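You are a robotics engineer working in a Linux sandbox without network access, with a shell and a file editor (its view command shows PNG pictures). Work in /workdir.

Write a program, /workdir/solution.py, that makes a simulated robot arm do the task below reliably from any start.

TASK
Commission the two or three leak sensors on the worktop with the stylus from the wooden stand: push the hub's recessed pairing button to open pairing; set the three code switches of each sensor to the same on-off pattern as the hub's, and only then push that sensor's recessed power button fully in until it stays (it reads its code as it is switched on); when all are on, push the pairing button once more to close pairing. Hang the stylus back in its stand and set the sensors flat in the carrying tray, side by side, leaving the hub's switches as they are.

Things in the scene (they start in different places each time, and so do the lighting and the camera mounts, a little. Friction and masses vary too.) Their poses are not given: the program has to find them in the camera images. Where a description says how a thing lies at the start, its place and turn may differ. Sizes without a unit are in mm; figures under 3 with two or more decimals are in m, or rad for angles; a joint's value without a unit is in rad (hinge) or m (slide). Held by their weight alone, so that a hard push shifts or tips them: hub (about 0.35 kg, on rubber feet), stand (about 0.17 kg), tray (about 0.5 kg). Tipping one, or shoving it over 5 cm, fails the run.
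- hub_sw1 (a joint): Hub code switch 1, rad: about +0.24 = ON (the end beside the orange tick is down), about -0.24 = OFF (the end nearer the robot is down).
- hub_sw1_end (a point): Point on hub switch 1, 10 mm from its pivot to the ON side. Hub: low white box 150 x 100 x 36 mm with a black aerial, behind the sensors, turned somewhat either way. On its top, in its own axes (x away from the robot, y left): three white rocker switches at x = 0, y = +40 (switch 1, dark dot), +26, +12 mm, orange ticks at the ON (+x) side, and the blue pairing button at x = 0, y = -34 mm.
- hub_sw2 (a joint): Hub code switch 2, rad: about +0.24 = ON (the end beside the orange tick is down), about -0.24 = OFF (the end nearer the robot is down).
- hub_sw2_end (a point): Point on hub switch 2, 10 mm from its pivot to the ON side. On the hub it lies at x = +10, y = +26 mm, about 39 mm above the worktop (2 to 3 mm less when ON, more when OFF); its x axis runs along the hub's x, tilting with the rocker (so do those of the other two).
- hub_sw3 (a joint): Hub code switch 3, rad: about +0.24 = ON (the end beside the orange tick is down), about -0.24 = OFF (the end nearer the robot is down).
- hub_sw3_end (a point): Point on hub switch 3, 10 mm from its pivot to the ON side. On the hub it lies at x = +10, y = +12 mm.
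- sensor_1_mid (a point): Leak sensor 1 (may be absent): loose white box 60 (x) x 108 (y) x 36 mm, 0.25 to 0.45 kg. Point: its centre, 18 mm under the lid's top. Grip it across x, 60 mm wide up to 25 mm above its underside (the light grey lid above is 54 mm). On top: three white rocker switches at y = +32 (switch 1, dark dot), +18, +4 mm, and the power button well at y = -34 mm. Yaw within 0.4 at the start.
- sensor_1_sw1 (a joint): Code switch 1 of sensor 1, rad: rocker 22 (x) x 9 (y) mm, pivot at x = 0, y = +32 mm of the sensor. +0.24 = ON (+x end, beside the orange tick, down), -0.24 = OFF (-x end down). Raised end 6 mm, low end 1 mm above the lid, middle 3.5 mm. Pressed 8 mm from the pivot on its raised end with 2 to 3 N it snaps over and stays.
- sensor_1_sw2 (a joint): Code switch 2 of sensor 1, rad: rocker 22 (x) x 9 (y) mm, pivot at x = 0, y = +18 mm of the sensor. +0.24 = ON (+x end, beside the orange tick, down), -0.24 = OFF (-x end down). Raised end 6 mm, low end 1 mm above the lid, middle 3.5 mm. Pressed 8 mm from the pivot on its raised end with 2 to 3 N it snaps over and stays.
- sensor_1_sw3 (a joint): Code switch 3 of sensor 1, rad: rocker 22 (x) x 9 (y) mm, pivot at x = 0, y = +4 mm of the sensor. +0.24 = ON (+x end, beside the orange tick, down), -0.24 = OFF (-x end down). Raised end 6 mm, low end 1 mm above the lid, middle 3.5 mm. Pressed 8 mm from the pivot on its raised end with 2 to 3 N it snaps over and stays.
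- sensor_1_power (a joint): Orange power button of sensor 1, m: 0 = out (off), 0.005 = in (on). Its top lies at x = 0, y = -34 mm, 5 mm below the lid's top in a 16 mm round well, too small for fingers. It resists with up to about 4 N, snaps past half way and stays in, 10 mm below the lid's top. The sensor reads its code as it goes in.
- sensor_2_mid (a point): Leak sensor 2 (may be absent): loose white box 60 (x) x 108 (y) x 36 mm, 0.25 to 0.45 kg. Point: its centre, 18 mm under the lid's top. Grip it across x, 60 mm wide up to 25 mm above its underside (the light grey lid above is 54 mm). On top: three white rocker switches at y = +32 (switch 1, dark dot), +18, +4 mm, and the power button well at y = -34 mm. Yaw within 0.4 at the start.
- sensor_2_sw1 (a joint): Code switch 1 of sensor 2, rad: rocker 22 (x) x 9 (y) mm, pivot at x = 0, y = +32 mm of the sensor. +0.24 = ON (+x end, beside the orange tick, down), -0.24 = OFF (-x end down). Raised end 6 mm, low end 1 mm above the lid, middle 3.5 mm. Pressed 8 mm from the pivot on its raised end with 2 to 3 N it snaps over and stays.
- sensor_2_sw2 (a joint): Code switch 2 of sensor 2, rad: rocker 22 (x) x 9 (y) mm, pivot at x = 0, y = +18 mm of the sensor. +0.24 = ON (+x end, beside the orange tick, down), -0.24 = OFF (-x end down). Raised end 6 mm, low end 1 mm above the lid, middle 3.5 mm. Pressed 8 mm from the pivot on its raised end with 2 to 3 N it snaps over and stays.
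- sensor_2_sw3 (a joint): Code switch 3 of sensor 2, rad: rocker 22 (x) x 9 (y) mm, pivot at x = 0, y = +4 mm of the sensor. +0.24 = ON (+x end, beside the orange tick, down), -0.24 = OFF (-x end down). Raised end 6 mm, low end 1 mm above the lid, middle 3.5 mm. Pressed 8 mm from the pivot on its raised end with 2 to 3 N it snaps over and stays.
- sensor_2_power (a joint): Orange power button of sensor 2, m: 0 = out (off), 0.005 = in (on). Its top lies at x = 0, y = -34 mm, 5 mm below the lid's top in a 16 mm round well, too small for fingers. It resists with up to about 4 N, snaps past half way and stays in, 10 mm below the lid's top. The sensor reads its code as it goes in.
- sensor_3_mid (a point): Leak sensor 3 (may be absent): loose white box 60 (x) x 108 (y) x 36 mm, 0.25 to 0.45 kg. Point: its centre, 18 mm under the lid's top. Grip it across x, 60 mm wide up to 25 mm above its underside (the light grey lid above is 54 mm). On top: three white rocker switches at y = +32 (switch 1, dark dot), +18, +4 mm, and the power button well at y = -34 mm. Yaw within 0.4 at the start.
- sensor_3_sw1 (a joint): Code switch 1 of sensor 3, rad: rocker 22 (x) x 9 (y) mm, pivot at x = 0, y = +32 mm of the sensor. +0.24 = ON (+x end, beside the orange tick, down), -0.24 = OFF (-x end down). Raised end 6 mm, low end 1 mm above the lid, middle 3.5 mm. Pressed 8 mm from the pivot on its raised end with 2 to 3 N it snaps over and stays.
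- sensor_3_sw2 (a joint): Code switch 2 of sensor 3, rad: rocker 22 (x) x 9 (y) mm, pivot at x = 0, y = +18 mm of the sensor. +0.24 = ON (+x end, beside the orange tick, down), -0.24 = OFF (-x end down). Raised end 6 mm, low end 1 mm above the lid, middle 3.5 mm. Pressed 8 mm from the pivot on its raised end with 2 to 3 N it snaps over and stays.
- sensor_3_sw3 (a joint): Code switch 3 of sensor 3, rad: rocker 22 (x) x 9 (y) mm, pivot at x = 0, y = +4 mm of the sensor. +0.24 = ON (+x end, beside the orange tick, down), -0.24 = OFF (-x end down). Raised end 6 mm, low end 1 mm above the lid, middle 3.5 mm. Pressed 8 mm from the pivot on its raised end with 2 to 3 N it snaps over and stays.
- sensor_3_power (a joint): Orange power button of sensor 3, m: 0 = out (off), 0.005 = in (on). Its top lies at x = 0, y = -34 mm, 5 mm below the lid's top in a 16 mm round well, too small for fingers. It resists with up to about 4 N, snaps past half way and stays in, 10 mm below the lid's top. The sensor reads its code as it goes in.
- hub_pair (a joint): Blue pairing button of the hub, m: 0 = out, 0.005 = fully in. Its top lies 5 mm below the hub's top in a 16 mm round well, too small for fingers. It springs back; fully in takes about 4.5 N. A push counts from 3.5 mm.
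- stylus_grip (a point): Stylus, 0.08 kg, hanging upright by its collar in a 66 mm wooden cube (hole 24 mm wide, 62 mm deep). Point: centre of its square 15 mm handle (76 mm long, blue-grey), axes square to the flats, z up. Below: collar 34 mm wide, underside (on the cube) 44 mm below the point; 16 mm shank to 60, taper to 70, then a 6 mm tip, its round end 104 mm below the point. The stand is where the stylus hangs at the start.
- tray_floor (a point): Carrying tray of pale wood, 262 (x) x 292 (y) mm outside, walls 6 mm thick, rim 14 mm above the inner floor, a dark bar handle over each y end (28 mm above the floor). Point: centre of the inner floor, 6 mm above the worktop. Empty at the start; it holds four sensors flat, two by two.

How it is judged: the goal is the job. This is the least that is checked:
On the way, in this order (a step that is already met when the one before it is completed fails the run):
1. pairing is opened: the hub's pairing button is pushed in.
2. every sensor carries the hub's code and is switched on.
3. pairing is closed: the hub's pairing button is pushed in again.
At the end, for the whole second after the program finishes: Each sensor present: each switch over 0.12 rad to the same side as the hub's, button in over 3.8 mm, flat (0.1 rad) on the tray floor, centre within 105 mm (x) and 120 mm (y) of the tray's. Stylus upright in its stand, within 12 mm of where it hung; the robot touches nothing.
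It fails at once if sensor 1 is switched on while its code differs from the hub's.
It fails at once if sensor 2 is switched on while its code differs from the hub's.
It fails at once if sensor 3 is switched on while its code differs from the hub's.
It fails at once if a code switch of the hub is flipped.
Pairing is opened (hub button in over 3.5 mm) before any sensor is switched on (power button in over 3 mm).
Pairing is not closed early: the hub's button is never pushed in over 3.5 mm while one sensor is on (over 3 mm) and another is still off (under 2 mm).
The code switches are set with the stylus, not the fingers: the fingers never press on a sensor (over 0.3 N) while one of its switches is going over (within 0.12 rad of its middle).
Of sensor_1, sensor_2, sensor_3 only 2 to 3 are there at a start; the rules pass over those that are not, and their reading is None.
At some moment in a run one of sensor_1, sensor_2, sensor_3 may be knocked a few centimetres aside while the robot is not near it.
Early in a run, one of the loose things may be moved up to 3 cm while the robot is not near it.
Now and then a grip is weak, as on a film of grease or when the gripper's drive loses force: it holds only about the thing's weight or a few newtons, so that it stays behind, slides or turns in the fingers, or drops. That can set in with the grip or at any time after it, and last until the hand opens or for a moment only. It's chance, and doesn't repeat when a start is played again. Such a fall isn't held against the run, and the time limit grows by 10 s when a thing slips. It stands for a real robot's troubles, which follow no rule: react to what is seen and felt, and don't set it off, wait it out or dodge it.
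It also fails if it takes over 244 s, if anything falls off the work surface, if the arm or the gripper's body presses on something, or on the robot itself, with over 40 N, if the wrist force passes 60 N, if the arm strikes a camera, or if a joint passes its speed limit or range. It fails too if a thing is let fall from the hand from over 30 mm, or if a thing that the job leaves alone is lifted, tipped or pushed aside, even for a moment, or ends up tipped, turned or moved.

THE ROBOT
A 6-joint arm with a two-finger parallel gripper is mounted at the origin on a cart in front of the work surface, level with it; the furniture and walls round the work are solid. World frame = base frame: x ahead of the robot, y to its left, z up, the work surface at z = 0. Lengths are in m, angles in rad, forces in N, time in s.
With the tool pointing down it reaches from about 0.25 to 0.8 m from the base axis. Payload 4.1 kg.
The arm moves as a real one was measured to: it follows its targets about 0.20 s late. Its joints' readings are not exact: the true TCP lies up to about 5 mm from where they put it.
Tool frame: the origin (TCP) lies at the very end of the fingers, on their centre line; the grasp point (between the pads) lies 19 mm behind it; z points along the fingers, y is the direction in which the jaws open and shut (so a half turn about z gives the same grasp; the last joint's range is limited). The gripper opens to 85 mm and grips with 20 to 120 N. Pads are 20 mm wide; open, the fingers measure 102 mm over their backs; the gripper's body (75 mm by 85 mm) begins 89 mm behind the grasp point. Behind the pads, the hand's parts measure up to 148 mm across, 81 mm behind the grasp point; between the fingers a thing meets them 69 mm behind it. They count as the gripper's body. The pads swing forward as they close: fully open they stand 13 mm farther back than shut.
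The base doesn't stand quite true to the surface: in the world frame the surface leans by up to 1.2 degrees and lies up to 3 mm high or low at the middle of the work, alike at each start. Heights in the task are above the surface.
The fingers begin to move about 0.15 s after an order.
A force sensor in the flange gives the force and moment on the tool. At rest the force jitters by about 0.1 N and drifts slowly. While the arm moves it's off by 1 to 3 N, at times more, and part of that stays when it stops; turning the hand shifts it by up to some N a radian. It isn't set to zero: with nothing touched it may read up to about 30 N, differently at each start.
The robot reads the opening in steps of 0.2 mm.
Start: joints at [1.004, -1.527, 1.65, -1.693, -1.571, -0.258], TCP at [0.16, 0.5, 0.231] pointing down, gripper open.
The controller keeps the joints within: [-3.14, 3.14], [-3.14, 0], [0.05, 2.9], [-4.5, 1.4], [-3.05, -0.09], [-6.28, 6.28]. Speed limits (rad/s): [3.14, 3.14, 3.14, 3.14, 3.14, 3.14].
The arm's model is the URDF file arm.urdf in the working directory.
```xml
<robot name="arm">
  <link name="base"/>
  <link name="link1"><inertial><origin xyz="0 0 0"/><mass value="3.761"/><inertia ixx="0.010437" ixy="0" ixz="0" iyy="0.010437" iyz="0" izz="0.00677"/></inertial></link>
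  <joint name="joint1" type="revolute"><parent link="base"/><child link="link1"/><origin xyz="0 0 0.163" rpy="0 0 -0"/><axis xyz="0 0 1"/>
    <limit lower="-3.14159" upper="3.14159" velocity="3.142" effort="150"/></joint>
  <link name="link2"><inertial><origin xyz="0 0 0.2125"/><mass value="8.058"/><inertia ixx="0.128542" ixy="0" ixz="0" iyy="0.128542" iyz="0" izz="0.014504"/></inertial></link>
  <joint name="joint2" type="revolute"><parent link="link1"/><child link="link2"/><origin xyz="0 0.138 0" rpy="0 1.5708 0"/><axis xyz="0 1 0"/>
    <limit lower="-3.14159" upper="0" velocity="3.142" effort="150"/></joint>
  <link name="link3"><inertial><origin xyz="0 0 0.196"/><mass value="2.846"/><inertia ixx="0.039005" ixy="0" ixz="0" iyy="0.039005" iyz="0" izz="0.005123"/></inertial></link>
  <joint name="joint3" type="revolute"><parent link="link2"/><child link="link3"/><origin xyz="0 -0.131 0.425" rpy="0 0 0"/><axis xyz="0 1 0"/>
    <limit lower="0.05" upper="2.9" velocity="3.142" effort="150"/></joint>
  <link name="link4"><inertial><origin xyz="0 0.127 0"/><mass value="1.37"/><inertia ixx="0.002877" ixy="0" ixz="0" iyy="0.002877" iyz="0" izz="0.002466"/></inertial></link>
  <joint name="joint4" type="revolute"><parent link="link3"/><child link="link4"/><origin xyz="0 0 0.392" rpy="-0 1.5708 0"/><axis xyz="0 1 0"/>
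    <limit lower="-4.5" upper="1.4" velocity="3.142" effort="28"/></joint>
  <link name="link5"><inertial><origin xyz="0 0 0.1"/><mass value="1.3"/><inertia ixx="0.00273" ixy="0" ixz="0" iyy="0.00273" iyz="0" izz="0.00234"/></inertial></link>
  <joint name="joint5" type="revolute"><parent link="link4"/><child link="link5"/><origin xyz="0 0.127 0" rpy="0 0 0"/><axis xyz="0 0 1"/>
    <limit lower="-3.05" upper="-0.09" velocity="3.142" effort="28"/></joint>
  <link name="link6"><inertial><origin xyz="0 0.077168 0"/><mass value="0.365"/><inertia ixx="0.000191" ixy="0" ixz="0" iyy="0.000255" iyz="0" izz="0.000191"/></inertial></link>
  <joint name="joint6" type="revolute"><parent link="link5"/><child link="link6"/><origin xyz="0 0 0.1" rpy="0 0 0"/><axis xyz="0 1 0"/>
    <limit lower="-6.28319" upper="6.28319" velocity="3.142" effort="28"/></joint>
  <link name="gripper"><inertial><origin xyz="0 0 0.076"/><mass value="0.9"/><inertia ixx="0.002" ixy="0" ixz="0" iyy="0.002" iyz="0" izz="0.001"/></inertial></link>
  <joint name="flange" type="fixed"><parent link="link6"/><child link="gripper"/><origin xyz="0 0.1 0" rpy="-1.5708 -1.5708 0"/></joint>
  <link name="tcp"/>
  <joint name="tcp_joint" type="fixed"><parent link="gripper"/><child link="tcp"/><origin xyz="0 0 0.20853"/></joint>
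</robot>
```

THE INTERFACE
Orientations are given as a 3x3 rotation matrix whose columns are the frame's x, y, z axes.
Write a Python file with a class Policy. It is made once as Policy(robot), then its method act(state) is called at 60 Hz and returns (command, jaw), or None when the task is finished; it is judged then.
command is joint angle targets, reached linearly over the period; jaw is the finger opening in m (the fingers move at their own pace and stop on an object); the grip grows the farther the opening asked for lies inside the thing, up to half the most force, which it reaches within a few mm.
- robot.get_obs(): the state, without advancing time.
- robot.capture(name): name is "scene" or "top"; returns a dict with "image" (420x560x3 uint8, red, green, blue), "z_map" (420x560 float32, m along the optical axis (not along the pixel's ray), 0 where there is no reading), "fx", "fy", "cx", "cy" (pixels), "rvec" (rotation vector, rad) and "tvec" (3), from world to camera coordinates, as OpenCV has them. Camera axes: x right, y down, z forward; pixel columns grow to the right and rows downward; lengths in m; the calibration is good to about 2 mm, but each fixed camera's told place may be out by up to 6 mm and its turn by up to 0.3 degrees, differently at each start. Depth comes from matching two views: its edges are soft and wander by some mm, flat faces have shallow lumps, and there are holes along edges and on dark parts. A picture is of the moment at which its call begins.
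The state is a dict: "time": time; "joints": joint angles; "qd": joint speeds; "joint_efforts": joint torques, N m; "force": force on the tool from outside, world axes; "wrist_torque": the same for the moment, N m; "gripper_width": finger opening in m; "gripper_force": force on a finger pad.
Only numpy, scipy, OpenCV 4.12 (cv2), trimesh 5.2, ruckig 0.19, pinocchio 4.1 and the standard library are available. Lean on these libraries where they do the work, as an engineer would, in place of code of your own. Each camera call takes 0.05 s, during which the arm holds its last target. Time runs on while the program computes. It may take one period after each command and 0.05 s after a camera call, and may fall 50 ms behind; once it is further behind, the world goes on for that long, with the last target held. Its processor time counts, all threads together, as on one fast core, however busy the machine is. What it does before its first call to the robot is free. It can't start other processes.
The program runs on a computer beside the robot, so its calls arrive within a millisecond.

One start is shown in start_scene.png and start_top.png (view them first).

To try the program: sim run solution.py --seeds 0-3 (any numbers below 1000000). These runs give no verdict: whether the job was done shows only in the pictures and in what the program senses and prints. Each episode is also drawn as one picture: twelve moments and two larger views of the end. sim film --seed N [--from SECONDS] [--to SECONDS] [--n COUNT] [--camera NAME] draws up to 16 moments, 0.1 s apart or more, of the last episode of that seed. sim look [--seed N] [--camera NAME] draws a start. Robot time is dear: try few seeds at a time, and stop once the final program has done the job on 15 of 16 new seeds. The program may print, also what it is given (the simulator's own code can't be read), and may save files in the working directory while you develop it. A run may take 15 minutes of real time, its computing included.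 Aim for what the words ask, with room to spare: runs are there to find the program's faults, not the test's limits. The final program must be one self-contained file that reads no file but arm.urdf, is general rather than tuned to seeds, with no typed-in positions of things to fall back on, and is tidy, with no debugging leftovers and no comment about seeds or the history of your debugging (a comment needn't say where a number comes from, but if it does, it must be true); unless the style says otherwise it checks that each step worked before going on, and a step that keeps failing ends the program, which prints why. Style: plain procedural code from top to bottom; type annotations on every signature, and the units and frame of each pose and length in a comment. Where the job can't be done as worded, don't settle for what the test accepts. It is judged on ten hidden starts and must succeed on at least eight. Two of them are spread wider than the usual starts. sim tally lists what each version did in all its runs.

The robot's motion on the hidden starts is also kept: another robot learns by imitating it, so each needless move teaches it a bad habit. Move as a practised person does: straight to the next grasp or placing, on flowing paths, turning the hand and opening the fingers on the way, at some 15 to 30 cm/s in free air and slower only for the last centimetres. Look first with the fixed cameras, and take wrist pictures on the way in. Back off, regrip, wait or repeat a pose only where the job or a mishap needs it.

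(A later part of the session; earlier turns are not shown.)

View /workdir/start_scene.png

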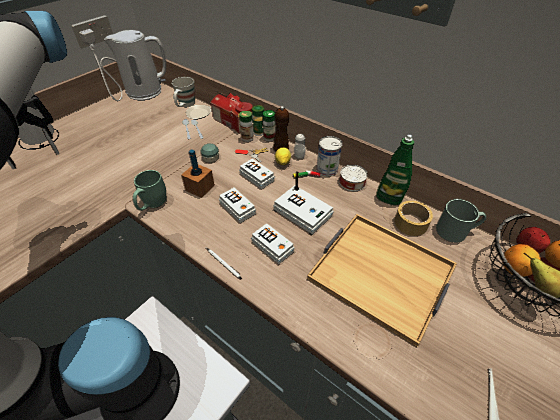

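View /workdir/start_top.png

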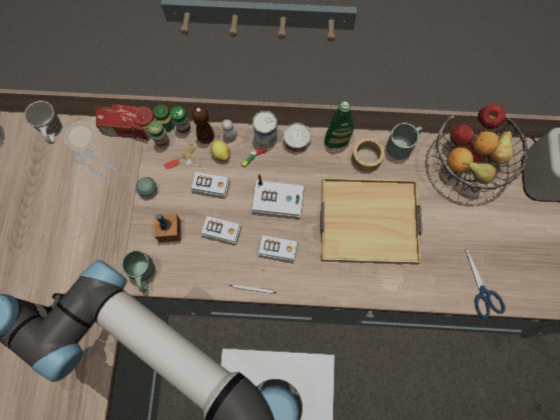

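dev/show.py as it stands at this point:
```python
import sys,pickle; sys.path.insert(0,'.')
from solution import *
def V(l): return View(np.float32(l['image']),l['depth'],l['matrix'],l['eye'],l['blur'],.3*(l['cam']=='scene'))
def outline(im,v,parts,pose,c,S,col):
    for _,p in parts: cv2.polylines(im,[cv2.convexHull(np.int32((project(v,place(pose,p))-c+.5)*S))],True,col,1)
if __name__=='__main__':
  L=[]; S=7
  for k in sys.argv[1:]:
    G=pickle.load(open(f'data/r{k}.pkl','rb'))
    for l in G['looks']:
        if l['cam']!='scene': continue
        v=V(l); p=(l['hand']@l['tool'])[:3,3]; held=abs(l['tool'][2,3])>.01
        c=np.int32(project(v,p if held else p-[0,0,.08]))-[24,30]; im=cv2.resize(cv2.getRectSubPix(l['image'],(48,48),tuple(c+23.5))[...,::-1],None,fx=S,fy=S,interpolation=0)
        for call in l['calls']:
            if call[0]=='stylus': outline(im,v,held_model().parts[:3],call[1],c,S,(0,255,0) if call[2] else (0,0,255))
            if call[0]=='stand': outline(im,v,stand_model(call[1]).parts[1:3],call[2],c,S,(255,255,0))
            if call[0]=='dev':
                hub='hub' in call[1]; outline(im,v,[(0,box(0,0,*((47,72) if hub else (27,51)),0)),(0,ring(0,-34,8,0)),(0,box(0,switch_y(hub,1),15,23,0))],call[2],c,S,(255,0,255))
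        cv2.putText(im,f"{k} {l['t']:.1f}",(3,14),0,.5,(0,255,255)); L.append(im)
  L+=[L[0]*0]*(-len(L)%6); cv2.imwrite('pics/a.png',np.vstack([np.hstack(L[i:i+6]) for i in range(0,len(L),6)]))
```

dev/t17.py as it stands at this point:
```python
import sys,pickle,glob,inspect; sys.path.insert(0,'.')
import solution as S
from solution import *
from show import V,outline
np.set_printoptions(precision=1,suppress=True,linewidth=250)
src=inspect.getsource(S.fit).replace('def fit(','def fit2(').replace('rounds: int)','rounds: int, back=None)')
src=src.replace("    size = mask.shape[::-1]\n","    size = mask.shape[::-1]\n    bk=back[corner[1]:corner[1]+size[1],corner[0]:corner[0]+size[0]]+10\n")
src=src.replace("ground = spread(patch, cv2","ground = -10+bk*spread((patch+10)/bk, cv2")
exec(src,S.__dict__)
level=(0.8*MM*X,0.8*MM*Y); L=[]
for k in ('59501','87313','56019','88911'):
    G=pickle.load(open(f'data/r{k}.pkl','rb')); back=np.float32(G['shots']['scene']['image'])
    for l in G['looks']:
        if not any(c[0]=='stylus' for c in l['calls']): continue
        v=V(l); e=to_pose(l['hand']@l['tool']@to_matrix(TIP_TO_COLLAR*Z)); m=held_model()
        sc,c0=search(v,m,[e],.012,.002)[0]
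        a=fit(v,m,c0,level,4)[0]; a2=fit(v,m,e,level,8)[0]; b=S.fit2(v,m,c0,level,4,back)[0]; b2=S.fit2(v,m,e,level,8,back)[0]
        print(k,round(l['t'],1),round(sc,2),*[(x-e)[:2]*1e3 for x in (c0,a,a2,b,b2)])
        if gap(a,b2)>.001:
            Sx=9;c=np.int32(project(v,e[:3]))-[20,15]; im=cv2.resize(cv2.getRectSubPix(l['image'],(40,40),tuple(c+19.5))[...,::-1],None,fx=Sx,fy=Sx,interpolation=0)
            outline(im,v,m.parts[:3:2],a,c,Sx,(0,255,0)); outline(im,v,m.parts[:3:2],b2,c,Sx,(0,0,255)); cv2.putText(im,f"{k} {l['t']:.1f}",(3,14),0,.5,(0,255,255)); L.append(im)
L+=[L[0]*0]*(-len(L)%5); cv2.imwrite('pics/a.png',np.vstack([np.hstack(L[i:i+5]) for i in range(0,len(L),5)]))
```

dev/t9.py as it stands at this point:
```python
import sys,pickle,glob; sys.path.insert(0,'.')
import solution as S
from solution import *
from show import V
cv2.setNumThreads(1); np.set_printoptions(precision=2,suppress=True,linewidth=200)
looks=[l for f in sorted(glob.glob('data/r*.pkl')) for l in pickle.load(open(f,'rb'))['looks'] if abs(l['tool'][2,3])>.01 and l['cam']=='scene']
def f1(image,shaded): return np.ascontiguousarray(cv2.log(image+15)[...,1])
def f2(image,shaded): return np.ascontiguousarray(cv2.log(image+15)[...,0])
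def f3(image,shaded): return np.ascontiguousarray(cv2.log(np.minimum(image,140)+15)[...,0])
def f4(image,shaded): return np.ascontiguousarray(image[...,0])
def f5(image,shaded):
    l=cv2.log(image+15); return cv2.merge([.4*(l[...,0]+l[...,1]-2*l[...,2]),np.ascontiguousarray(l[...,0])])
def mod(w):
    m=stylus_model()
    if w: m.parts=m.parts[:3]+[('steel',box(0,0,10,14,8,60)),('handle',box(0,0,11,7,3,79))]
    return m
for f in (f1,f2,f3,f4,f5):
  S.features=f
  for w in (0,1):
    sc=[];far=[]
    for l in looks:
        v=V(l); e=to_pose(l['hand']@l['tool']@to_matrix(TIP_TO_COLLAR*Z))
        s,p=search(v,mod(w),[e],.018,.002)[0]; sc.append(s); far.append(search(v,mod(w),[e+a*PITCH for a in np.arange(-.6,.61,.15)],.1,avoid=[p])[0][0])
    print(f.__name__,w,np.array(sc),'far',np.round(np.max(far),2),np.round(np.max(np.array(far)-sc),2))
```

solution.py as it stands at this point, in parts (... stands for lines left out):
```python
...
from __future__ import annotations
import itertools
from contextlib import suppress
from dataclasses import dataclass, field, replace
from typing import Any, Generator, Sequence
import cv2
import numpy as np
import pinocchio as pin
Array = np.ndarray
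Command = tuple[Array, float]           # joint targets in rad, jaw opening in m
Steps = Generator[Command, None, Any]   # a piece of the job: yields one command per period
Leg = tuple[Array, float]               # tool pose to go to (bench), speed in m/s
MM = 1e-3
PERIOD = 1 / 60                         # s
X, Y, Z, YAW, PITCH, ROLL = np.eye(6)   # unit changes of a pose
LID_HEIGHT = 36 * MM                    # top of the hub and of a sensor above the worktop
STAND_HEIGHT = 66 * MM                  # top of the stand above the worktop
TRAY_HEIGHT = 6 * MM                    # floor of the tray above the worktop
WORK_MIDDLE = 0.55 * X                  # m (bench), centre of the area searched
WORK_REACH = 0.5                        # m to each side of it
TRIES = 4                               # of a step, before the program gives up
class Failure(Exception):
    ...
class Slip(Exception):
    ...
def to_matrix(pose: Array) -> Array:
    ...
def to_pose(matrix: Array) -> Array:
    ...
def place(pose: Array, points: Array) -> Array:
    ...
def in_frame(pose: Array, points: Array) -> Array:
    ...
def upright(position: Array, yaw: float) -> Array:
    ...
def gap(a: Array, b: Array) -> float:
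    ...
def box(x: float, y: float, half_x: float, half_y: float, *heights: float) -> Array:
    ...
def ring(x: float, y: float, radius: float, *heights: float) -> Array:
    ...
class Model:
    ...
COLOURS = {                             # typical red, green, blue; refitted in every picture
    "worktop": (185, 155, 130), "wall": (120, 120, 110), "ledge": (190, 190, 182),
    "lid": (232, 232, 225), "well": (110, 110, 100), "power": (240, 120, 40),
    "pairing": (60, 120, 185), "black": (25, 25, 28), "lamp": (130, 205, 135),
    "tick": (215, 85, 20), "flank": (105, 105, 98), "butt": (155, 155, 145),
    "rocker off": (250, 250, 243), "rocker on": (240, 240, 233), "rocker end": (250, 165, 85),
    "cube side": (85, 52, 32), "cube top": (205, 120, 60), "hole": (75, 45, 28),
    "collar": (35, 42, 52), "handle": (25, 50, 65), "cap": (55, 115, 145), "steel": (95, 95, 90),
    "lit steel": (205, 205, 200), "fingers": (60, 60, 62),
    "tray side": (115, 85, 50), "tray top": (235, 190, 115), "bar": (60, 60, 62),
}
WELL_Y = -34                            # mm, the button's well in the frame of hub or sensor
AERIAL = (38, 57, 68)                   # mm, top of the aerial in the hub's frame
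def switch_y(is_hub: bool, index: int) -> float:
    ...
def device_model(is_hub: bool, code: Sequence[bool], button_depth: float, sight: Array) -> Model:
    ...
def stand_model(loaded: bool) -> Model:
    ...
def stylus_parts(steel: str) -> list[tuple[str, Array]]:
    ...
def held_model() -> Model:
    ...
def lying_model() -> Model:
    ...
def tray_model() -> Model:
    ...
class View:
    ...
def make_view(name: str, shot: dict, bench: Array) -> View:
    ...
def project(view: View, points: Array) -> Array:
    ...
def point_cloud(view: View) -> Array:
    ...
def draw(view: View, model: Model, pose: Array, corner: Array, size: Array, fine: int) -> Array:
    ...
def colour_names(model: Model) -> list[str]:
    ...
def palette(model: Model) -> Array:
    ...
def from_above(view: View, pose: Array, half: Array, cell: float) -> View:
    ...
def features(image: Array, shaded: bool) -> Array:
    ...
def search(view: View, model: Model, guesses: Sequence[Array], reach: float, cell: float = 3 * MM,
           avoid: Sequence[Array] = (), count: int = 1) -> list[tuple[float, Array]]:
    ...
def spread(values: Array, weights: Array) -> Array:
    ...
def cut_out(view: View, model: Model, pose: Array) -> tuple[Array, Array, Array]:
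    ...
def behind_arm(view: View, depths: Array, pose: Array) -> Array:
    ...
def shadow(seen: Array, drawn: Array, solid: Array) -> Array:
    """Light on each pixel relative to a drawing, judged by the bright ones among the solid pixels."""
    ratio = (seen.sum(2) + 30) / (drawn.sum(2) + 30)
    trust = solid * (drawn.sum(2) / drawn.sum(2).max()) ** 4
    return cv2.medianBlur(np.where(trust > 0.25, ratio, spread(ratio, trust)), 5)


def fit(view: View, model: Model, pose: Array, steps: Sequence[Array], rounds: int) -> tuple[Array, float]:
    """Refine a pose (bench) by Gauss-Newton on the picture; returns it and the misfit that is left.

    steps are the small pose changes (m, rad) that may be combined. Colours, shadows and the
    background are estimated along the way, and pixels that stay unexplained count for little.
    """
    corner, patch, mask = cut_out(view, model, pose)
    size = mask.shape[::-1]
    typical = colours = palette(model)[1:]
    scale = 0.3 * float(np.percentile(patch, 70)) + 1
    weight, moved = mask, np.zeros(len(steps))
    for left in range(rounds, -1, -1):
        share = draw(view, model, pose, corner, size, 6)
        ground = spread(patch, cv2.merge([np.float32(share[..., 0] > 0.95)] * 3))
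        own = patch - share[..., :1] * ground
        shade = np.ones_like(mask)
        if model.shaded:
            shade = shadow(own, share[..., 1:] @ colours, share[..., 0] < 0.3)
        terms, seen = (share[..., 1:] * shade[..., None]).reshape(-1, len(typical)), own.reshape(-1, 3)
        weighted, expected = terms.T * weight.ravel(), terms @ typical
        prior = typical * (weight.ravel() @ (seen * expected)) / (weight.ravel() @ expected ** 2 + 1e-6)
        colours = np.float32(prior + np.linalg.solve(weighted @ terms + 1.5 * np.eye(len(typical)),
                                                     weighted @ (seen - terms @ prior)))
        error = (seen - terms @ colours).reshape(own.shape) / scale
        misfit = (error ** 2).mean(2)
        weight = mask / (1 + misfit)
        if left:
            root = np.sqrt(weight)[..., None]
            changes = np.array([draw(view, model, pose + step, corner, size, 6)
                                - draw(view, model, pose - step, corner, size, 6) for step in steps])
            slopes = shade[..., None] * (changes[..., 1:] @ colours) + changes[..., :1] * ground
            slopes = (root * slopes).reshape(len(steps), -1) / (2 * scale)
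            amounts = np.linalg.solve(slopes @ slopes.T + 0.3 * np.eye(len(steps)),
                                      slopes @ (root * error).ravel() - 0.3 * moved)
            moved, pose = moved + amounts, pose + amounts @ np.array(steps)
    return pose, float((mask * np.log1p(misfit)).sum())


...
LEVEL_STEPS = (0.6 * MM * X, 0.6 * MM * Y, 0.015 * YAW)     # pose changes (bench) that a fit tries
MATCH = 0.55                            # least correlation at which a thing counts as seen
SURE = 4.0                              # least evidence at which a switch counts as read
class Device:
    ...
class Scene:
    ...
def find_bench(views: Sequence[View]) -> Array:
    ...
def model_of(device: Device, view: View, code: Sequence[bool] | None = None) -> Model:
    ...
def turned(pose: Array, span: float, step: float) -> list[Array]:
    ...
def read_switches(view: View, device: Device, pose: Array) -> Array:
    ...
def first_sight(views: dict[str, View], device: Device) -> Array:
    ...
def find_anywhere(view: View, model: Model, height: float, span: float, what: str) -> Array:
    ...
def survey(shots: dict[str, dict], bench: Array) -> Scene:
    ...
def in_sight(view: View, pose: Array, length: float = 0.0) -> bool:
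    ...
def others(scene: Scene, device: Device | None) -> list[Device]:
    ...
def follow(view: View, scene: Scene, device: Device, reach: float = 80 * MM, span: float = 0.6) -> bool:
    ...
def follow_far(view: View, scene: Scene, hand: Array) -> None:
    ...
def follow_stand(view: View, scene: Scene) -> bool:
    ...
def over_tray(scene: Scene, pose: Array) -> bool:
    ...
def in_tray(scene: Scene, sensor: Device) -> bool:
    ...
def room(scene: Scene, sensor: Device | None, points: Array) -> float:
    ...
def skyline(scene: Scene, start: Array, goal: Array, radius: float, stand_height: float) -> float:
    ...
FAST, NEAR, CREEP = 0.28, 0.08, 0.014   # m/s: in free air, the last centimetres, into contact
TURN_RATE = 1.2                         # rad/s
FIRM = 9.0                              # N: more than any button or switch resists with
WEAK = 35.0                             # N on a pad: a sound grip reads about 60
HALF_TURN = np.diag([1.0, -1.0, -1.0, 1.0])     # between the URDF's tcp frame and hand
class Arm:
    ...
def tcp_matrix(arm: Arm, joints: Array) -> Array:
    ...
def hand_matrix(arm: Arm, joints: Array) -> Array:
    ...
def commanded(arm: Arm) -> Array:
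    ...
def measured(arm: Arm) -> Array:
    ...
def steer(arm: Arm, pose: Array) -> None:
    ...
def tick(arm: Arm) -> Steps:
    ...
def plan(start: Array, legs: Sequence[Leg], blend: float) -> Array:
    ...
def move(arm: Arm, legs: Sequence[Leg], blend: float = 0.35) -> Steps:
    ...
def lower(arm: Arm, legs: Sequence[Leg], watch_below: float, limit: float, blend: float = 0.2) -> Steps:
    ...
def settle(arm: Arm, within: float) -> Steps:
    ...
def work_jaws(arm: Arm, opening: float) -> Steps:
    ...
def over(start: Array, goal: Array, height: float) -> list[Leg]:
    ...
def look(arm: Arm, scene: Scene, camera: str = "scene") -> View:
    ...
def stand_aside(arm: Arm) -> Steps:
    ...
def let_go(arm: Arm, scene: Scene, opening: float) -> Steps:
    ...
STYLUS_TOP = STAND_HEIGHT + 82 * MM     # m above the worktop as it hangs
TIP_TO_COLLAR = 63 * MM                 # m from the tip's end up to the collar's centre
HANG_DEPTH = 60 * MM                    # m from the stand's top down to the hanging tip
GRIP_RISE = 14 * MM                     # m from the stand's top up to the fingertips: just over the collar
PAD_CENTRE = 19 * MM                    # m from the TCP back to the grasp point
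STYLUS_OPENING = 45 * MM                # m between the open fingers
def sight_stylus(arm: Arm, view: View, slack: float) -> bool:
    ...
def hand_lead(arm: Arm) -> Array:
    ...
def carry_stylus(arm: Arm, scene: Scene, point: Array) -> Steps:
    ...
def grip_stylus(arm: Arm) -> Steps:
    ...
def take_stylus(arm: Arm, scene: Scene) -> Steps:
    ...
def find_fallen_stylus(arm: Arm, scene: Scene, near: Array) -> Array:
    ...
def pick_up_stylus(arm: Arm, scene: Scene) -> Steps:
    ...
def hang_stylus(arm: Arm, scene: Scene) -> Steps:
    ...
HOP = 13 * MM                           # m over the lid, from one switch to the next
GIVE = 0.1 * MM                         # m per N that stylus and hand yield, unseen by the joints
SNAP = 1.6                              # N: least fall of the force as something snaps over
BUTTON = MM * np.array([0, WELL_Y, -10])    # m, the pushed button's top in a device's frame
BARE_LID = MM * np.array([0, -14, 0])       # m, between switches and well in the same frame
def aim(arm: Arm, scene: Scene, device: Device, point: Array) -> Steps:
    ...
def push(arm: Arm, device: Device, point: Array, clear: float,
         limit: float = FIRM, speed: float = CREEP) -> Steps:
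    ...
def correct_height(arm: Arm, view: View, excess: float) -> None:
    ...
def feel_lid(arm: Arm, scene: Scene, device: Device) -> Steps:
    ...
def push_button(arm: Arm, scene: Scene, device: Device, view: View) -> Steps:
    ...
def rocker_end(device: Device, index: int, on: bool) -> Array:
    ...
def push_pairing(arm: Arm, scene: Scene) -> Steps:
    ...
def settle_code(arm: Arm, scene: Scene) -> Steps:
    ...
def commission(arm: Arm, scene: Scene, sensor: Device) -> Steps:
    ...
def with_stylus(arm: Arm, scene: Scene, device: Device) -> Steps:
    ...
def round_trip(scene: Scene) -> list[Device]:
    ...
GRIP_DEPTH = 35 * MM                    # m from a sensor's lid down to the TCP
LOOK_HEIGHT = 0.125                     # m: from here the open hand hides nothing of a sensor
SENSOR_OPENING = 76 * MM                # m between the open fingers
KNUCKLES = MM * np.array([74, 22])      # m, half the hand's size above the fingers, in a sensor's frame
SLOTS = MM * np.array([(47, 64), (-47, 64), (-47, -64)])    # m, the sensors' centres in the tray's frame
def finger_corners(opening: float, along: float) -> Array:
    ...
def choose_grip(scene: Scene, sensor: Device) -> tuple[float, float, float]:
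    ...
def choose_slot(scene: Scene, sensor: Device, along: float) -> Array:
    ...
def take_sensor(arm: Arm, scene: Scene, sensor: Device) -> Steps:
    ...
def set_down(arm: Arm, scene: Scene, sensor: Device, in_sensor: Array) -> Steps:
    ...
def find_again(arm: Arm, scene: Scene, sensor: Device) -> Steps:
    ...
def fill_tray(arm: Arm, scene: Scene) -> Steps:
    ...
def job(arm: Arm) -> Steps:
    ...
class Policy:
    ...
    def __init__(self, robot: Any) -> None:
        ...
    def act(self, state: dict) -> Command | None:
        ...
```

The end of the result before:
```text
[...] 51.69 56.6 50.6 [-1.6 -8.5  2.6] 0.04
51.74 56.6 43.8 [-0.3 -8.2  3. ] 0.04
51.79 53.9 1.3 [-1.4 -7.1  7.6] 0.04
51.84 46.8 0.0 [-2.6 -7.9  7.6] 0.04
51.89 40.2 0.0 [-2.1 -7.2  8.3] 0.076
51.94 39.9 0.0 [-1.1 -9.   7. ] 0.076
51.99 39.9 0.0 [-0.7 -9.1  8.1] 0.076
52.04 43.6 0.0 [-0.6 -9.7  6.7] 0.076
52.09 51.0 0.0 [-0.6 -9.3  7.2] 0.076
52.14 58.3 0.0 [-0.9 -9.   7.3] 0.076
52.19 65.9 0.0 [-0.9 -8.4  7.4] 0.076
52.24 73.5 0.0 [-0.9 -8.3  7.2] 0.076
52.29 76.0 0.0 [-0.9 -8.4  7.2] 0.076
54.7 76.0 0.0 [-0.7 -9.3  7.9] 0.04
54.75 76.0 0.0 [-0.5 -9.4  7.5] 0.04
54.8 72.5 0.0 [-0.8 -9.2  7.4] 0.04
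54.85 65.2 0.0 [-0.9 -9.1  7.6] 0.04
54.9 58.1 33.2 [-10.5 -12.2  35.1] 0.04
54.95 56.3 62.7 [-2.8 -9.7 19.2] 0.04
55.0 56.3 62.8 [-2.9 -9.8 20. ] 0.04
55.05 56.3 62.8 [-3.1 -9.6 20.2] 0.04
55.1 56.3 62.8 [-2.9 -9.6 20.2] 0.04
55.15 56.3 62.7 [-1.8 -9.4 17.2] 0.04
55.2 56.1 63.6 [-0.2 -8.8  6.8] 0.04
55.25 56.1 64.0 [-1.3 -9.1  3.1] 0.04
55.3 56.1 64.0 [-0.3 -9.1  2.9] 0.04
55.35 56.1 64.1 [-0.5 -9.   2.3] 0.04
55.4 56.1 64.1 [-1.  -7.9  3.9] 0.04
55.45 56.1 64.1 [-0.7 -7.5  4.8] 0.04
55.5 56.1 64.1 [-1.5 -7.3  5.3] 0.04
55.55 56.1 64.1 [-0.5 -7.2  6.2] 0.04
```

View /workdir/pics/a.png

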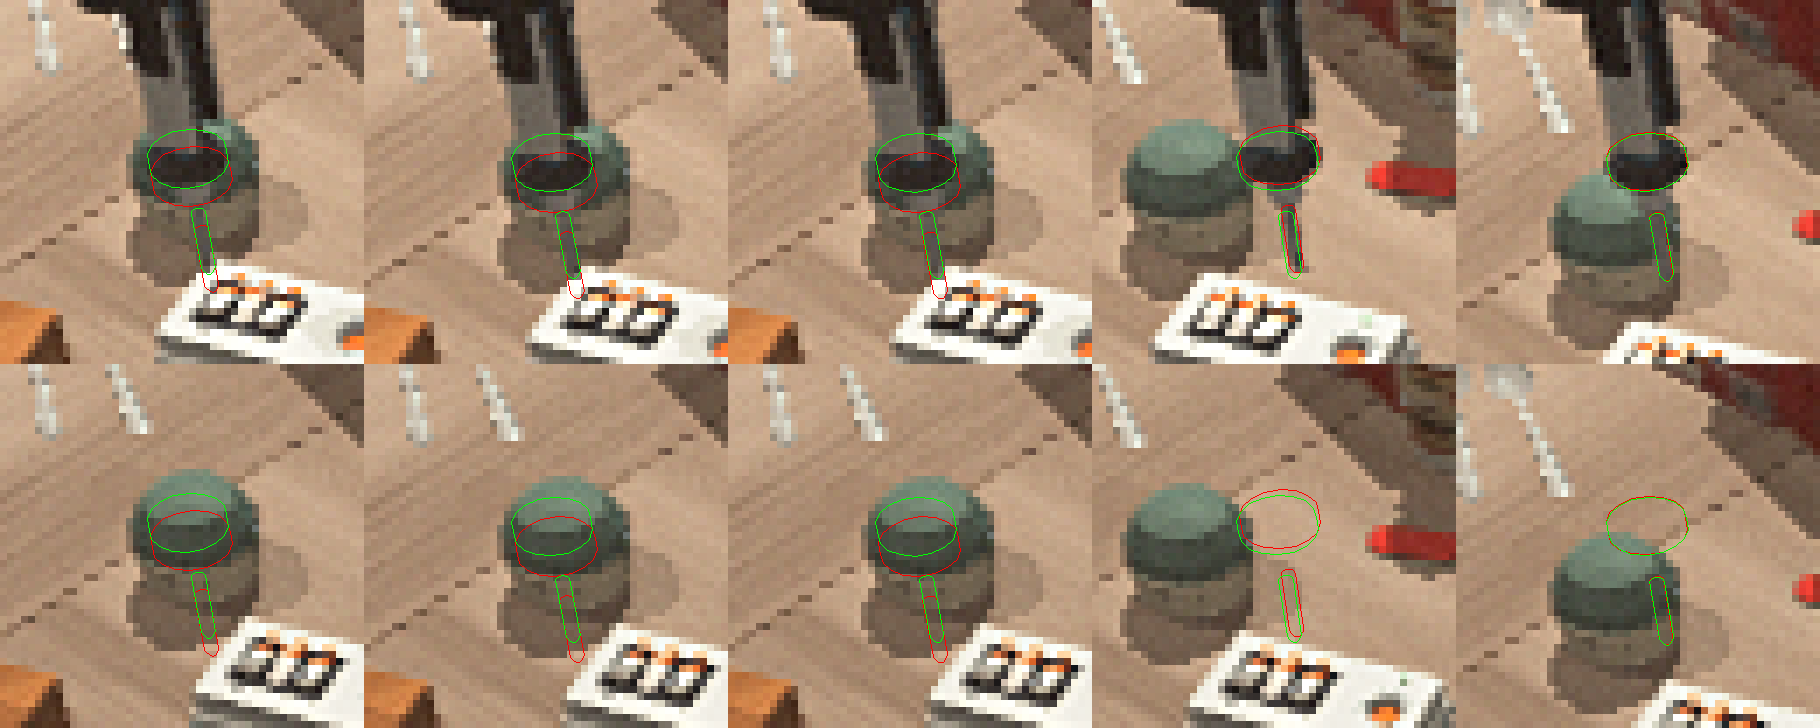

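```bash
cd /workdir && cat > dev/t19.py <<'E'
import sys,pickle,glob,inspect; sys.path.insert(0,'.')
import solution as S
from solution import *
from show import V,outline
np.set_printoptions(precision=2,suppress=True,linewidth=250)
src=inspect.getsource(S.fit).replace('def fit(','def fit2(').replace('rounds: int)','rounds: int, back=None)')
src=src.replace("    size = mask.shape[::-1]\n","    size = mask.shape[::-1]\n    bk=back[corner[1]:corner[1]+size[1],corner[0]:corner[0]+size[0]]+10\n")
src=src.replace("ground = spread(patch, cv2","ground = -10+bk*spread((patch+10)/bk, cv2")
exec(src,S.__dict__)
level=(0.8*MM*X,0.8*MM*Y); R=[]; m=held_model(); W=np.float32(COLOURS['worktop'])
for f in sorted(glob.glob('data/r*.pkl')):
    G=pickle.load(open(f,'rb')); back=np.float32(G['shots']['scene']['image'])
    if 'benches' not in G: continue
    for l in G['looks']:
        if not any(c[0]=='stylus' for c in l['calls']) or abs(l['tool'][0,3])>.012: continue
        v=V(l); e=to_pose(l['hand']@l['tool']@to_matrix(TIP_TO_COLLAR*Z))
        if not in_sight(v,e): continue
        t=S.fit2(v,m,e,level,8,back)[0]; t=S.fit2(v,m,t,level,3,back)[0]; row=[]
        pads=l['hand']@to_matrix(PAD_CENTRE*Z); ip=np.linalg.solve(pads,to_matrix(t))
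        gs=[to_pose(pads@to_matrix(a*PITCH)@ip@to_matrix(s*Z)) for a in np.arange(-.75,.76,.15) for s in np.arange(-70,21,10)*MM if abs(a)>.2 or abs(s)>.015][::2]
        for al in (0,.5,.75,1):
            fl=replace(v,image=np.float32((v.image+15)*((W+15)/(back+15))**al-15))
            sc,c0=search(fl,m,[e],.012,.002)[0]
            row+=[sc,gap(c0,t)*1e3,search(fl,m,gs,.006)[0][0]]
            if al==.75: a=fit(v,m,c0,level,4)[0]; b=S.fit2(v,m,c0,level,4,back)[0]
        row+=[gap(a,t)*1e3,gap(b,t)*1e3]; R.append(row)
        if max(row[1:12:3])>3.5 or min(row[0:12:3])<.6: print(f[6:11],round(l['t'],1),np.array(row))
R=np.array(R); print(len(R))
for q in (0,5,50,95,100): print(q,np.percentile(R,q,axis=0))
print('margin',np.sort(R[:,0:12:3]-R[:,2:12:3],axis=0)[:6])
E
time python dev/t19.py
```

```text
24219 5.0 [0.92 1.31 0.86 0.81 3.96 0.79 0.71 6.76 0.7  0.61 6.76 0.7  1.35 1.44]
24219 7.7 [0.86 3.86 0.79 0.89 2.35 0.81 0.9  2.35 0.81 0.9  2.35 0.81 2.91 2.77]
24219 34.3 [0.93 1.46 0.87 0.82 4.26 0.82 0.73 5.93 0.79 0.63 5.93 0.75 1.12 1.13]
42436 4.7 [ 0.92  0.73  0.87  0.8   3.56  0.81  0.68 10.71  0.75  0.59 15.12  0.75  6.19  6.26]
42436 40.5 [ 0.91  0.85  0.87  0.77  3.32  0.8   0.63 14.98  0.74  0.54 14.98  0.75 11.43 12.41]
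42436 47.8 [0.88 1.85 0.82 0.84 3.75 0.8  0.8  3.75 0.77 0.74 3.75 0.74 2.13 1.54]
44498 5.0 [ 0.87  0.63  0.89  0.76  3.06  0.83  0.64  4.85  0.75  0.53 11.17  0.68  0.22  0.4 ]
44498 30.7 [0.88 1.14 0.9  0.78 1.14 0.83 0.67 5.61 0.77 0.56 7.46 0.71 0.83 0.65]
44614 4.6 [ 0.92  1.17  0.84  0.77  1.79  0.76  0.61  1.79  0.71  0.48 14.59  0.69  0.29  0.35]
44614 9.5 [ 0.66 13.52  0.66  0.69  0.92  0.7   0.7   1.08  0.69  0.65  5.47  0.67  0.26  0.12]
44614 11.6 [ 0.93  0.98  0.85  0.79  1.98  0.78  0.66  4.78  0.73  0.56 14.78  0.71  0.35  0.42]
44614 16.5 [ 0.92  1.81  0.85  0.78  1.16  0.77  0.62  1.16  0.72  0.49 13.92  0.7   0.07  0.11]
44614 17.6 [ 0.66 14.    0.66  0.69  0.49  0.7   0.7   0.49  0.69  0.65  4.87  0.68  0.37  0.05]
44614 19.7 [ 0.93  0.71  0.85  0.79  2.08  0.78  0.67  4.79  0.74  0.57 14.79  0.71  0.61  0.74]
44614 24.6 [ 0.92  0.15  0.84  0.77  0.15  0.74  0.61  2.72  0.72  0.48 15.52  0.7   0.37  0.42]
44614 25.7 [ 0.66 13.85  0.67  0.7   0.59  0.7   0.71  0.59  0.69  0.66  5.05  0.69  0.28  0.08]
44614 30.1 [0.59 0.45 0.64 0.82 0.45 0.78 0.89 0.45 0.86 0.9  0.45 0.89 0.3  0.03]
44614 46.3 [ 0.93  0.69  0.86  0.81  3.    0.77  0.69  5.8   0.74  0.59 13.    0.72  1.46  1.62]
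56019 4.7 [ 0.91  0.51  0.87  0.74  1.76  0.77  0.6   4.04  0.72  0.49 11.82  0.72  0.33  0.2 ]
56019 33.9 [0.93 1.   0.89 0.81 2.56 0.81 0.71 4.48 0.77 0.62 7.02 0.74 0.76 0.52]
59501 4.9 [ 0.75  1.8   0.75  0.65  3.4   0.72  0.56  6.13  0.65  0.51 13.1   0.58  1.49  1.49]
59501 7.5 [ 0.55  1.98  0.61  0.41  5.96  0.59  0.28  7.58  0.69  0.15 18.86  0.67  1.24  1.09]
59501 29.5 [0.55 1.98 0.58 0.46 3.31 0.63 0.35 5.09 0.7  0.22 5.09 0.64 0.71 0.79]
59501 33.9 [0.77 1.23 0.77 0.7  5.47 0.75 0.63 5.47 0.7  0.57 7.4  0.65 1.44 1.17]
64555 4.6 [0.92 0.46 0.85 0.78 4.6  0.78 0.66 4.6  0.68 0.54 4.6  0.65 0.87 0.95]
65979 4.8 [ 0.92  0.46  0.84  0.79  2.52  0.76  0.64  2.52  0.7   0.52 15.32  0.68  0.44  0.2 ]
65979 32.6 [ 0.93  1.28  0.84  0.81  3.19  0.8   0.69  5.94  0.76  0.6  11.55  0.73  1.41  1.35]
77663 4.9 [ 0.94  1.63  0.89  0.81  1.63  0.81  0.68  3.57  0.72  0.56 10.01  0.65  0.43  0.33]
77663 30.9 [0.94 2.17 0.9  0.82 4.15 0.84 0.72 4.15 0.77 0.61 6.14 0.72 0.69 0.39]
87313 5.1 [ 0.72  0.04  0.73  0.6   0.04  0.64  0.48  2.87  0.57  0.38 17.01  0.55  0.21  0.17]
87313 26.0 [ 0.65  0.6   0.65  0.53  2.26  0.59  0.44  2.26  0.54  0.38 17.85  0.48  0.77  0.72]
88911 4.5 [0.85 1.69 0.81 0.77 4.1  0.73 0.69 4.1  0.67 0.61 6.83 0.65 0.97 0.92]
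88911 17.5 [0.85 0.44 0.83 0.81 3.21 0.83 0.77 3.21 0.82 0.71 8.86 0.79 0.77 0.64]
88911 24.4 [ 0.84  1.81  0.79  0.76  1.81  0.74  0.68  4.42  0.68  0.61 10.01  0.63  0.85  0.86]
89507 4.9 [0.83 1.5  0.78 0.73 1.5  0.7  0.6  5.97 0.64 0.48 8.71 0.62 0.67 1.95]
89507 12.0 [0.77 1.54 0.66 0.72 0.64 0.61 0.65 0.64 0.55 0.57 2.98 0.53 0.13 0.08]
89507 21.6 [0.79 1.19 0.67 0.73 1.19 0.64 0.66 0.99 0.59 0.56 0.99 0.51 0.49 0.01]
89507 31.4 [0.84 1.06 0.8  0.76 1.78 0.73 0.63 4.58 0.69 0.53 8.99 0.64 0.33 0.27]
91243 5.1 [ 0.85  1.54  0.82  0.73  1.54  0.77  0.6   3.44  0.68  0.49 11.68  0.65  0.37  0.31]
99826 5.0 [0.86 0.53 0.82 0.75 2.6  0.76 0.64 5.4  0.69 0.53 9.81 0.64 0.97 1.39]
99826 33.2 [0.86 0.52 0.81 0.75 3.34 0.76 0.66 3.34 0.71 0.57 8.99 0.67 0.51 0.53]
129
0 [0.55 0.04 0.55 0.41 0.04 0.59 0.28 0.1  0.54 0.15 0.1  0.48 0.   0.01]
5 [0.64 0.25 0.62 0.7  0.24 0.65 0.6  0.29 0.67 0.49 0.29 0.63 0.03 0.02]
50 [0.85 1.14 0.79 0.84 1.15 0.8  0.83 1.21 0.78 0.82 1.49 0.78 0.26 0.11]
95 [ 0.93  2.78  0.88  0.92  3.88  0.89  0.93  5.94  0.9   0.94 14.9   0.9   1.43  1.47]
100 [ 0.94 14.    0.9   0.94  5.96  0.92  0.94 14.98  0.92  0.95 18.86  0.92 11.43 12.41]
margin [[-0.06 -0.19 -0.41 -0.52]
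 [-0.04 -0.17 -0.34 -0.41]
 [-0.04 -0.07 -0.12 -0.23]
 [-0.04 -0.07 -0.11 -0.21]
 [-0.03 -0.06 -0.11 -0.21]
 [-0.02 -0.05 -0.11 -0.21]]

real	0m16.731s
user	0m16.638s
sys	0m0.372s
```

```bash
cd /workdir && cat > dev/t20.py <<'E'
import sys,pickle,glob,inspect; sys.path.insert(0,'.')
from solution import *
from show import V,outline
np.set_printoptions(precision=2,suppress=True,linewidth=250)
level=(0.8*MM*X,0.8*MM*Y); m=held_model(); rng=np.random.default_rng(0); sw=0.012*PITCH
def trial(v,hand,e,slack):
    sc,c0=search(v,m,[e],slack+.004,.002)[0]
    fs=[fit(v,m,c,level,5) for c in (e,c0)]; c,mis=min(fs,key=lambda f:f[1])
    swing=fit(v,m,c,(*level,sw),3)[0][4]-e[4]
    sc2=search(v,m,[c],.002,.002)[0][0]
    pads=hand@to_matrix(PAD_CENTRE*Z); ip=np.linalg.solve(pads,to_matrix(e))
    gs=[to_pose(pads@to_matrix(a*PITCH)@ip@to_matrix(s*Z)) for a in np.arange(-.75,.76,.15) for s in np.arange(-70,21,10)*MM]
    best,s=search(v,m,gs,.006)[0]; ray=s[:3]-v.eye; s[:3]=v.eye+ray*((e[:3]-v.eye)@hand[:3,1])/(ray@hand[:3,1])
    s,mis2=fit(v,m,s,(.8*MM*(np.cos(e[3])*X+np.sin(e[3])*Y),.8*MM*Z,sw),6)
    return c,[gap(c,e)*1e3,swing,sc,sc2,best,fs[0][1],fs[1][1],mis2,mis2/mis],s
N=[];P=[]
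for f in sorted(glob.glob('data/r*.pkl')):
    G=pickle.load(open(f,'rb'))
    if 'benches' not in G: continue
    for l in G['looks']:
        if not any(c[0]=='stylus' for c in l['calls']) or abs(l['tool'][0,3])>.012: continue
        v=V(l); e=to_pose(l['hand']@l['tool']@to_matrix(TIP_TO_COLLAR*Z))
        if not in_sight(v,e): continue
        t=fit(v,m,fit(v,m,e,level,8)[0],level,4)[0]
        for k in range(2):
            a=rng.uniform(0,6.28); e2=t+(np.cos(a)*X+np.sin(a)*Y)*.005*k if k else e
            c,r,s=trial(v,l['hand'],e2,.008); r=[gap(c,t)*1e3]+r; N.append(r)
            if r[0]>1.8 or r[-1]<.85 or abs(r[2])>.05: print(f[6:11],round(l['t'],1),k,np.array(r))
        pads=l['hand']@to_matrix(PAD_CENTRE*Z); ip=np.linalg.solve(pads,to_matrix(t))
        a,s_=(rng.choice([-1,1])*rng.uniform(.1,.5),0) if rng.random()<.5 else (0,rng.uniform(.008,.05))
        e2=to_pose(pads@to_matrix(a*PITCH)@ip@to_matrix(s_*Z)); c,r,s=trial(v,l['hand'],e2,.008)
        P.append([a,s_*1e3,np.linalg.norm(place(s,-.063*Z[:3])-place(t,-.063*Z[:3]))*1e3]+r)
N=np.array(N);P=np.array(P); print('err gap swing sc sc2 best m_e m_c m_s ratio')
for q in (0,5,50,95,100): print(q,np.percentile(N,q,axis=0))
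ab=(P[:,3]<8)&(abs(P[:,4])<.06); print('slips that pass as before',ab.sum(),len(P)); print(P[ab]); print('tip err',np.percentile(P[:,2],[50,90,95,100]),'best',np.percentile(P[:,7],[0,5,50]))
E
time python dev/t20.py
```

```text
24219 7.7 0 [ 3.73  9.71 -0.    0.86  0.87  0.85 53.98 21.14 20.62  0.98]
24219 7.7 1 [ 3.75  2.12 -0.    0.87  0.87  0.85 20.49 21.51 21.81  1.06]
24219 23.6 1 [ 0.2   4.9  -0.    0.94  0.94  0.92 24.53 24.48 20.71  0.85]
44614 9.5 1 [ 2.35  2.85  0.02  0.66  0.63  0.67 35.06 56.62 56.27  1.61]
44614 30.1 0 [ 0.08  0.61  0.02  0.59  0.59  0.63 29.07 29.07 21.2   0.73]
44614 30.1 1 [ 0.43  5.31  0.02  0.59  0.59  0.63 37.31 27.77 21.07  0.76]
59501 7.5 0 [ 0.46  5.17  0.    0.55  0.55  0.6  49.41 48.43 36.61  0.76]
59501 7.5 1 [ 0.5   5.48 -0.    0.55  0.55  0.66 58.51 47.18 29.34  0.62]
59501 29.5 0 [ 0.34  2.62 -0.    0.55  0.55  0.59 46.32 44.73 36.93  0.83]
64555 4.6 1 [ 0.06  4.94  0.    0.93  0.93  0.9  35.71 28.83 24.46  0.85]
88911 12.3 1 [ 0.21  4.79  0.02  0.74  0.74  0.71 59.45 53.95 45.75  0.85]
89507 21.6 1 [ 0.1   4.92  0.01  0.78  0.79  0.73 69.71 60.63 48.76  0.8 ]
err gap swing sc sc2 best m_e m_c m_s ratio
0 [ 0.    0.09 -0.02  0.55  0.55  0.59  9.55 12.69 12.14  0.62]
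5 [ 0.01  0.48 -0.01  0.64  0.63  0.64 16.17 16.37 17.13  0.87]
50 [ 0.15  4.49  0.    0.85  0.85  0.82 30.75 31.06 31.94  1.06]
95 [ 0.56  5.15  0.02  0.93  0.93  0.91 66.99 64.6  69.37  1.92]
100 [  3.75   9.71   0.03   0.95   0.95   0.94  99.43  81.57 112.66   2.63]
slips that pass as before 56 129
[[  0.    30.83   3.1    2.13  -0.     0.51   0.46   0.85  73.45  77.37  20.6    0.28]
 [  0.15   0.     3.3    2.15  -0.04   0.72   0.72   0.71  43.47  43.52  32.51   0.75]
 [  0.    24.11   0.47   1.93   0.03   0.7    0.56   0.84  62.45  63.13  27.33   0.44]
 [  0.31   0.     0.1    2.96   0.     0.83   0.82   0.86  39.14  44.29  28.39   0.73]
 [  0.34   0.     1.05   2.51  -0.04   0.86   0.85   0.91  32.75  34.66  12.25   0.37]
 [  0.16   0.     0.16   3.08  -0.05   0.89   0.89   0.9   44.86  46.52  21.76   0.49]
 [  0.22   0.    24.79   5.26  -0.04   0.87   0.87   0.86  79.16  68.68  80.56   1.17]
 [  0.    26.5    0.51   1.23   0.     0.69   0.57   0.85  76.71  79.33  31.58   0.41]
 [  0.35   0.    25.2    3.76  -0.05   0.81   0.81   0.88  58.63  58.64  52.28   0.89]
 [  0.3    0.    18.19   3.16   0.01   0.54   0.54   0.63  74.24  75.76  67.8    0.91]
 [  0.39   0.     0.4    3.33   0.     0.81   0.8    0.86  78.47  82.66  29.71   0.38]
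 [  0.    49.21   0.39   1.5    0.02   0.57   0.55   0.9   64.09  68.43  25.16   0.39]
 [  0.    45.38  17.66   0.62   0.02   0.55   0.54   0.86  78.14  88.55  48.94   0.63]
 [  0.42   0.    20.54   2.29  -0.01   0.7    0.68   0.84  61.02  67.96  47.02   0.77]
 [  0.    33.8   17.15   2.71   0.     0.39   0.35   0.63 125.83 142.55  66.94   0.53]
 [ -0.31   0.    17.7    6.45   0.01   0.9    0.89   0.9   54.59  53.93  55.3    1.03]
 [  0.    31.61   0.5    1.11   0.     0.46   0.42   0.79  48.04  56.51  14.16   0.29]
 [  0.    31.27   0.08   5.93  -0.03   0.6    0.6    0.9   66.9   62.63  15.12   0.24]
 [  0.27   0.     0.01   3.28  -0.01   0.85   0.84   0.89  42.63  45.41  18.6    0.44]
 [  0.    23.51  36.36   3.07   0.     0.41   0.36   0.66  47.58  52.98  59.83   1.26]
 [  0.27   0.     0.48   3.45  -0.02   0.84   0.84   0.89  41.72  45.51  22.11   0.53]
 [  0.13   0.    33.45   2.53  -0.03   0.66   0.64   0.67  49.77  65.04  62.17   1.25]
 [ -0.27   0.     0.21   7.66  -0.01   0.74   0.74   0.77  39.57  34.51  17.97   0.52]
 [ -0.17   0.     0.15   3.85   0.03   0.84   0.84   0.84  29.64  31.42  26.56   0.9 ]
 [  0.    48.25   0.22   7.57   0.     0.58   0.57   0.79  51.37  47.35  23.04   0.49]
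 [  0.    32.29   7.59   1.86   0.01   0.64   0.62   0.89  69.85  74.25  36.37   0.52]
 [  0.49   0.     0.71   1.87   0.     0.76   0.73   0.86  66.43  70.27  33.97   0.51]
 [  0.37   0.    24.42   1.52  -0.02   0.66   0.65   0.83  35.28  42.33  47.25   1.34]
 [  0.41   0.     0.07   2.98   0.03   0.82   0.82   0.84  38.94  45.4   25.62   0.66]
 [ -0.3    0.    30.23   7.96   0.03   0.75   0.75   0.74  95.52  69.51  72.91   1.05]
 [  0.34   0.    55.07   6.42  -0.01   0.76   0.76   0.77  99.61  92.57  69.08   0.75]
 [  0.43   0.    75.73   5.48  -0.04   0.78   0.78   0.77 128.03 120.89  81.27   0.67]
 [  0.29   0.     0.33   3.49   0.01   0.88   0.87   0.89  42.66  48.12  19.75   0.46]
 [  0.    31.9    0.16   4.98   0.02   0.57   0.57   0.89  63.75  60.95  24.2    0.4 ]
 [ -0.21   0.     0.09   6.34   0.04   0.83   0.83   0.85  53.97  52.01  28.5    0.55]
 [  0.23   0.     1.02   5.17  -0.01   0.82   0.81   0.81  39.36  40.86  32.44   0.82]
 [  0.    31.39   0.35   0.75   0.02   0.57   0.57   0.91  64.08  67.44  26.15   0.41]
 [  0.2    0.     0.44   3.62  -0.03   0.9    0.9    0.92  39.75  41.77  17.23   0.43]
 [  0.    46.8    0.73   1.85  -0.01   0.6    0.55   0.9   53.35  67.91  34.05   0.64]
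 [  0.    28.02   3.69   1.95   0.02   0.67   0.54   0.92  66.55  78.81  31.85   0.48]
 [ -0.18   0.     3.21   4.11   0.05   0.88   0.88   0.88  52.86  52.58  29.16   0.55]
 [  0.    38.48   4.18   1.95  -0.01   0.59   0.57   0.88  54.43  61.8   36.37   0.67]
 [  0.48   0.     0.29   3.94   0.01   0.8    0.8    0.87  27.98  30.53  27.63   0.99]
 [ -0.5    0.     0.42   3.81   0.01   0.59   0.23   0.77  34.43  73.01  60.95   1.77]
 [  0.    49.3   19.42   4.6   -0.04   0.46   0.47   0.65 157.24 150.54  76.2    0.51]
 [ -0.38   0.    26.47   0.73   0.02   0.76   0.47   0.83  80.74  82.27  38.53   0.48]
 [  0.    36.19   0.85   3.72   0.04   0.46   0.37   0.8   97.96 103.94  34.8    0.36]
 [  0.    31.66   0.3    2.02   0.01   0.24   0.1    0.76 114.44 114.53  34.67   0.3 ]
 [  0.    41.13   0.74   3.85   0.02   0.46   0.34   0.74  89.27  95.6   30.14   0.34]
 [  0.3    0.    31.56   7.96  -0.05   0.71   0.7    0.66  94.79  60.73  63.52   1.05]
 [  0.18   0.    23.72   4.24  -0.04   0.67   0.67   0.66  60.12  63.71  57.34   0.95]
 [  0.    36.38   0.63   1.59   0.01   0.34   0.19   0.79 107.6  110.79  33.51   0.31]
 [  0.    29.04   0.58   1.04   0.02   0.57   0.47   0.83  79.06  95.76  34.12   0.43]
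 [  0.    33.79   1.03   2.36   0.01   0.56   0.5    0.83  89.45 108.41  54.97   0.61]
 [ -0.41   0.    18.85   0.82   0.01   0.66   0.47   0.78  40.66  48.08  66.65   1.64]
 [  0.18   0.     0.58   3.22  -0.02   0.9    0.9    0.88  40.15  41.99  22.94   0.57]]
tip err [ 0.89 31.1  60.39 85.9 ] best [0.59 0.64 0.82]

real	0m29.996s
user	0m30.120s
sys	0m0.156s
```

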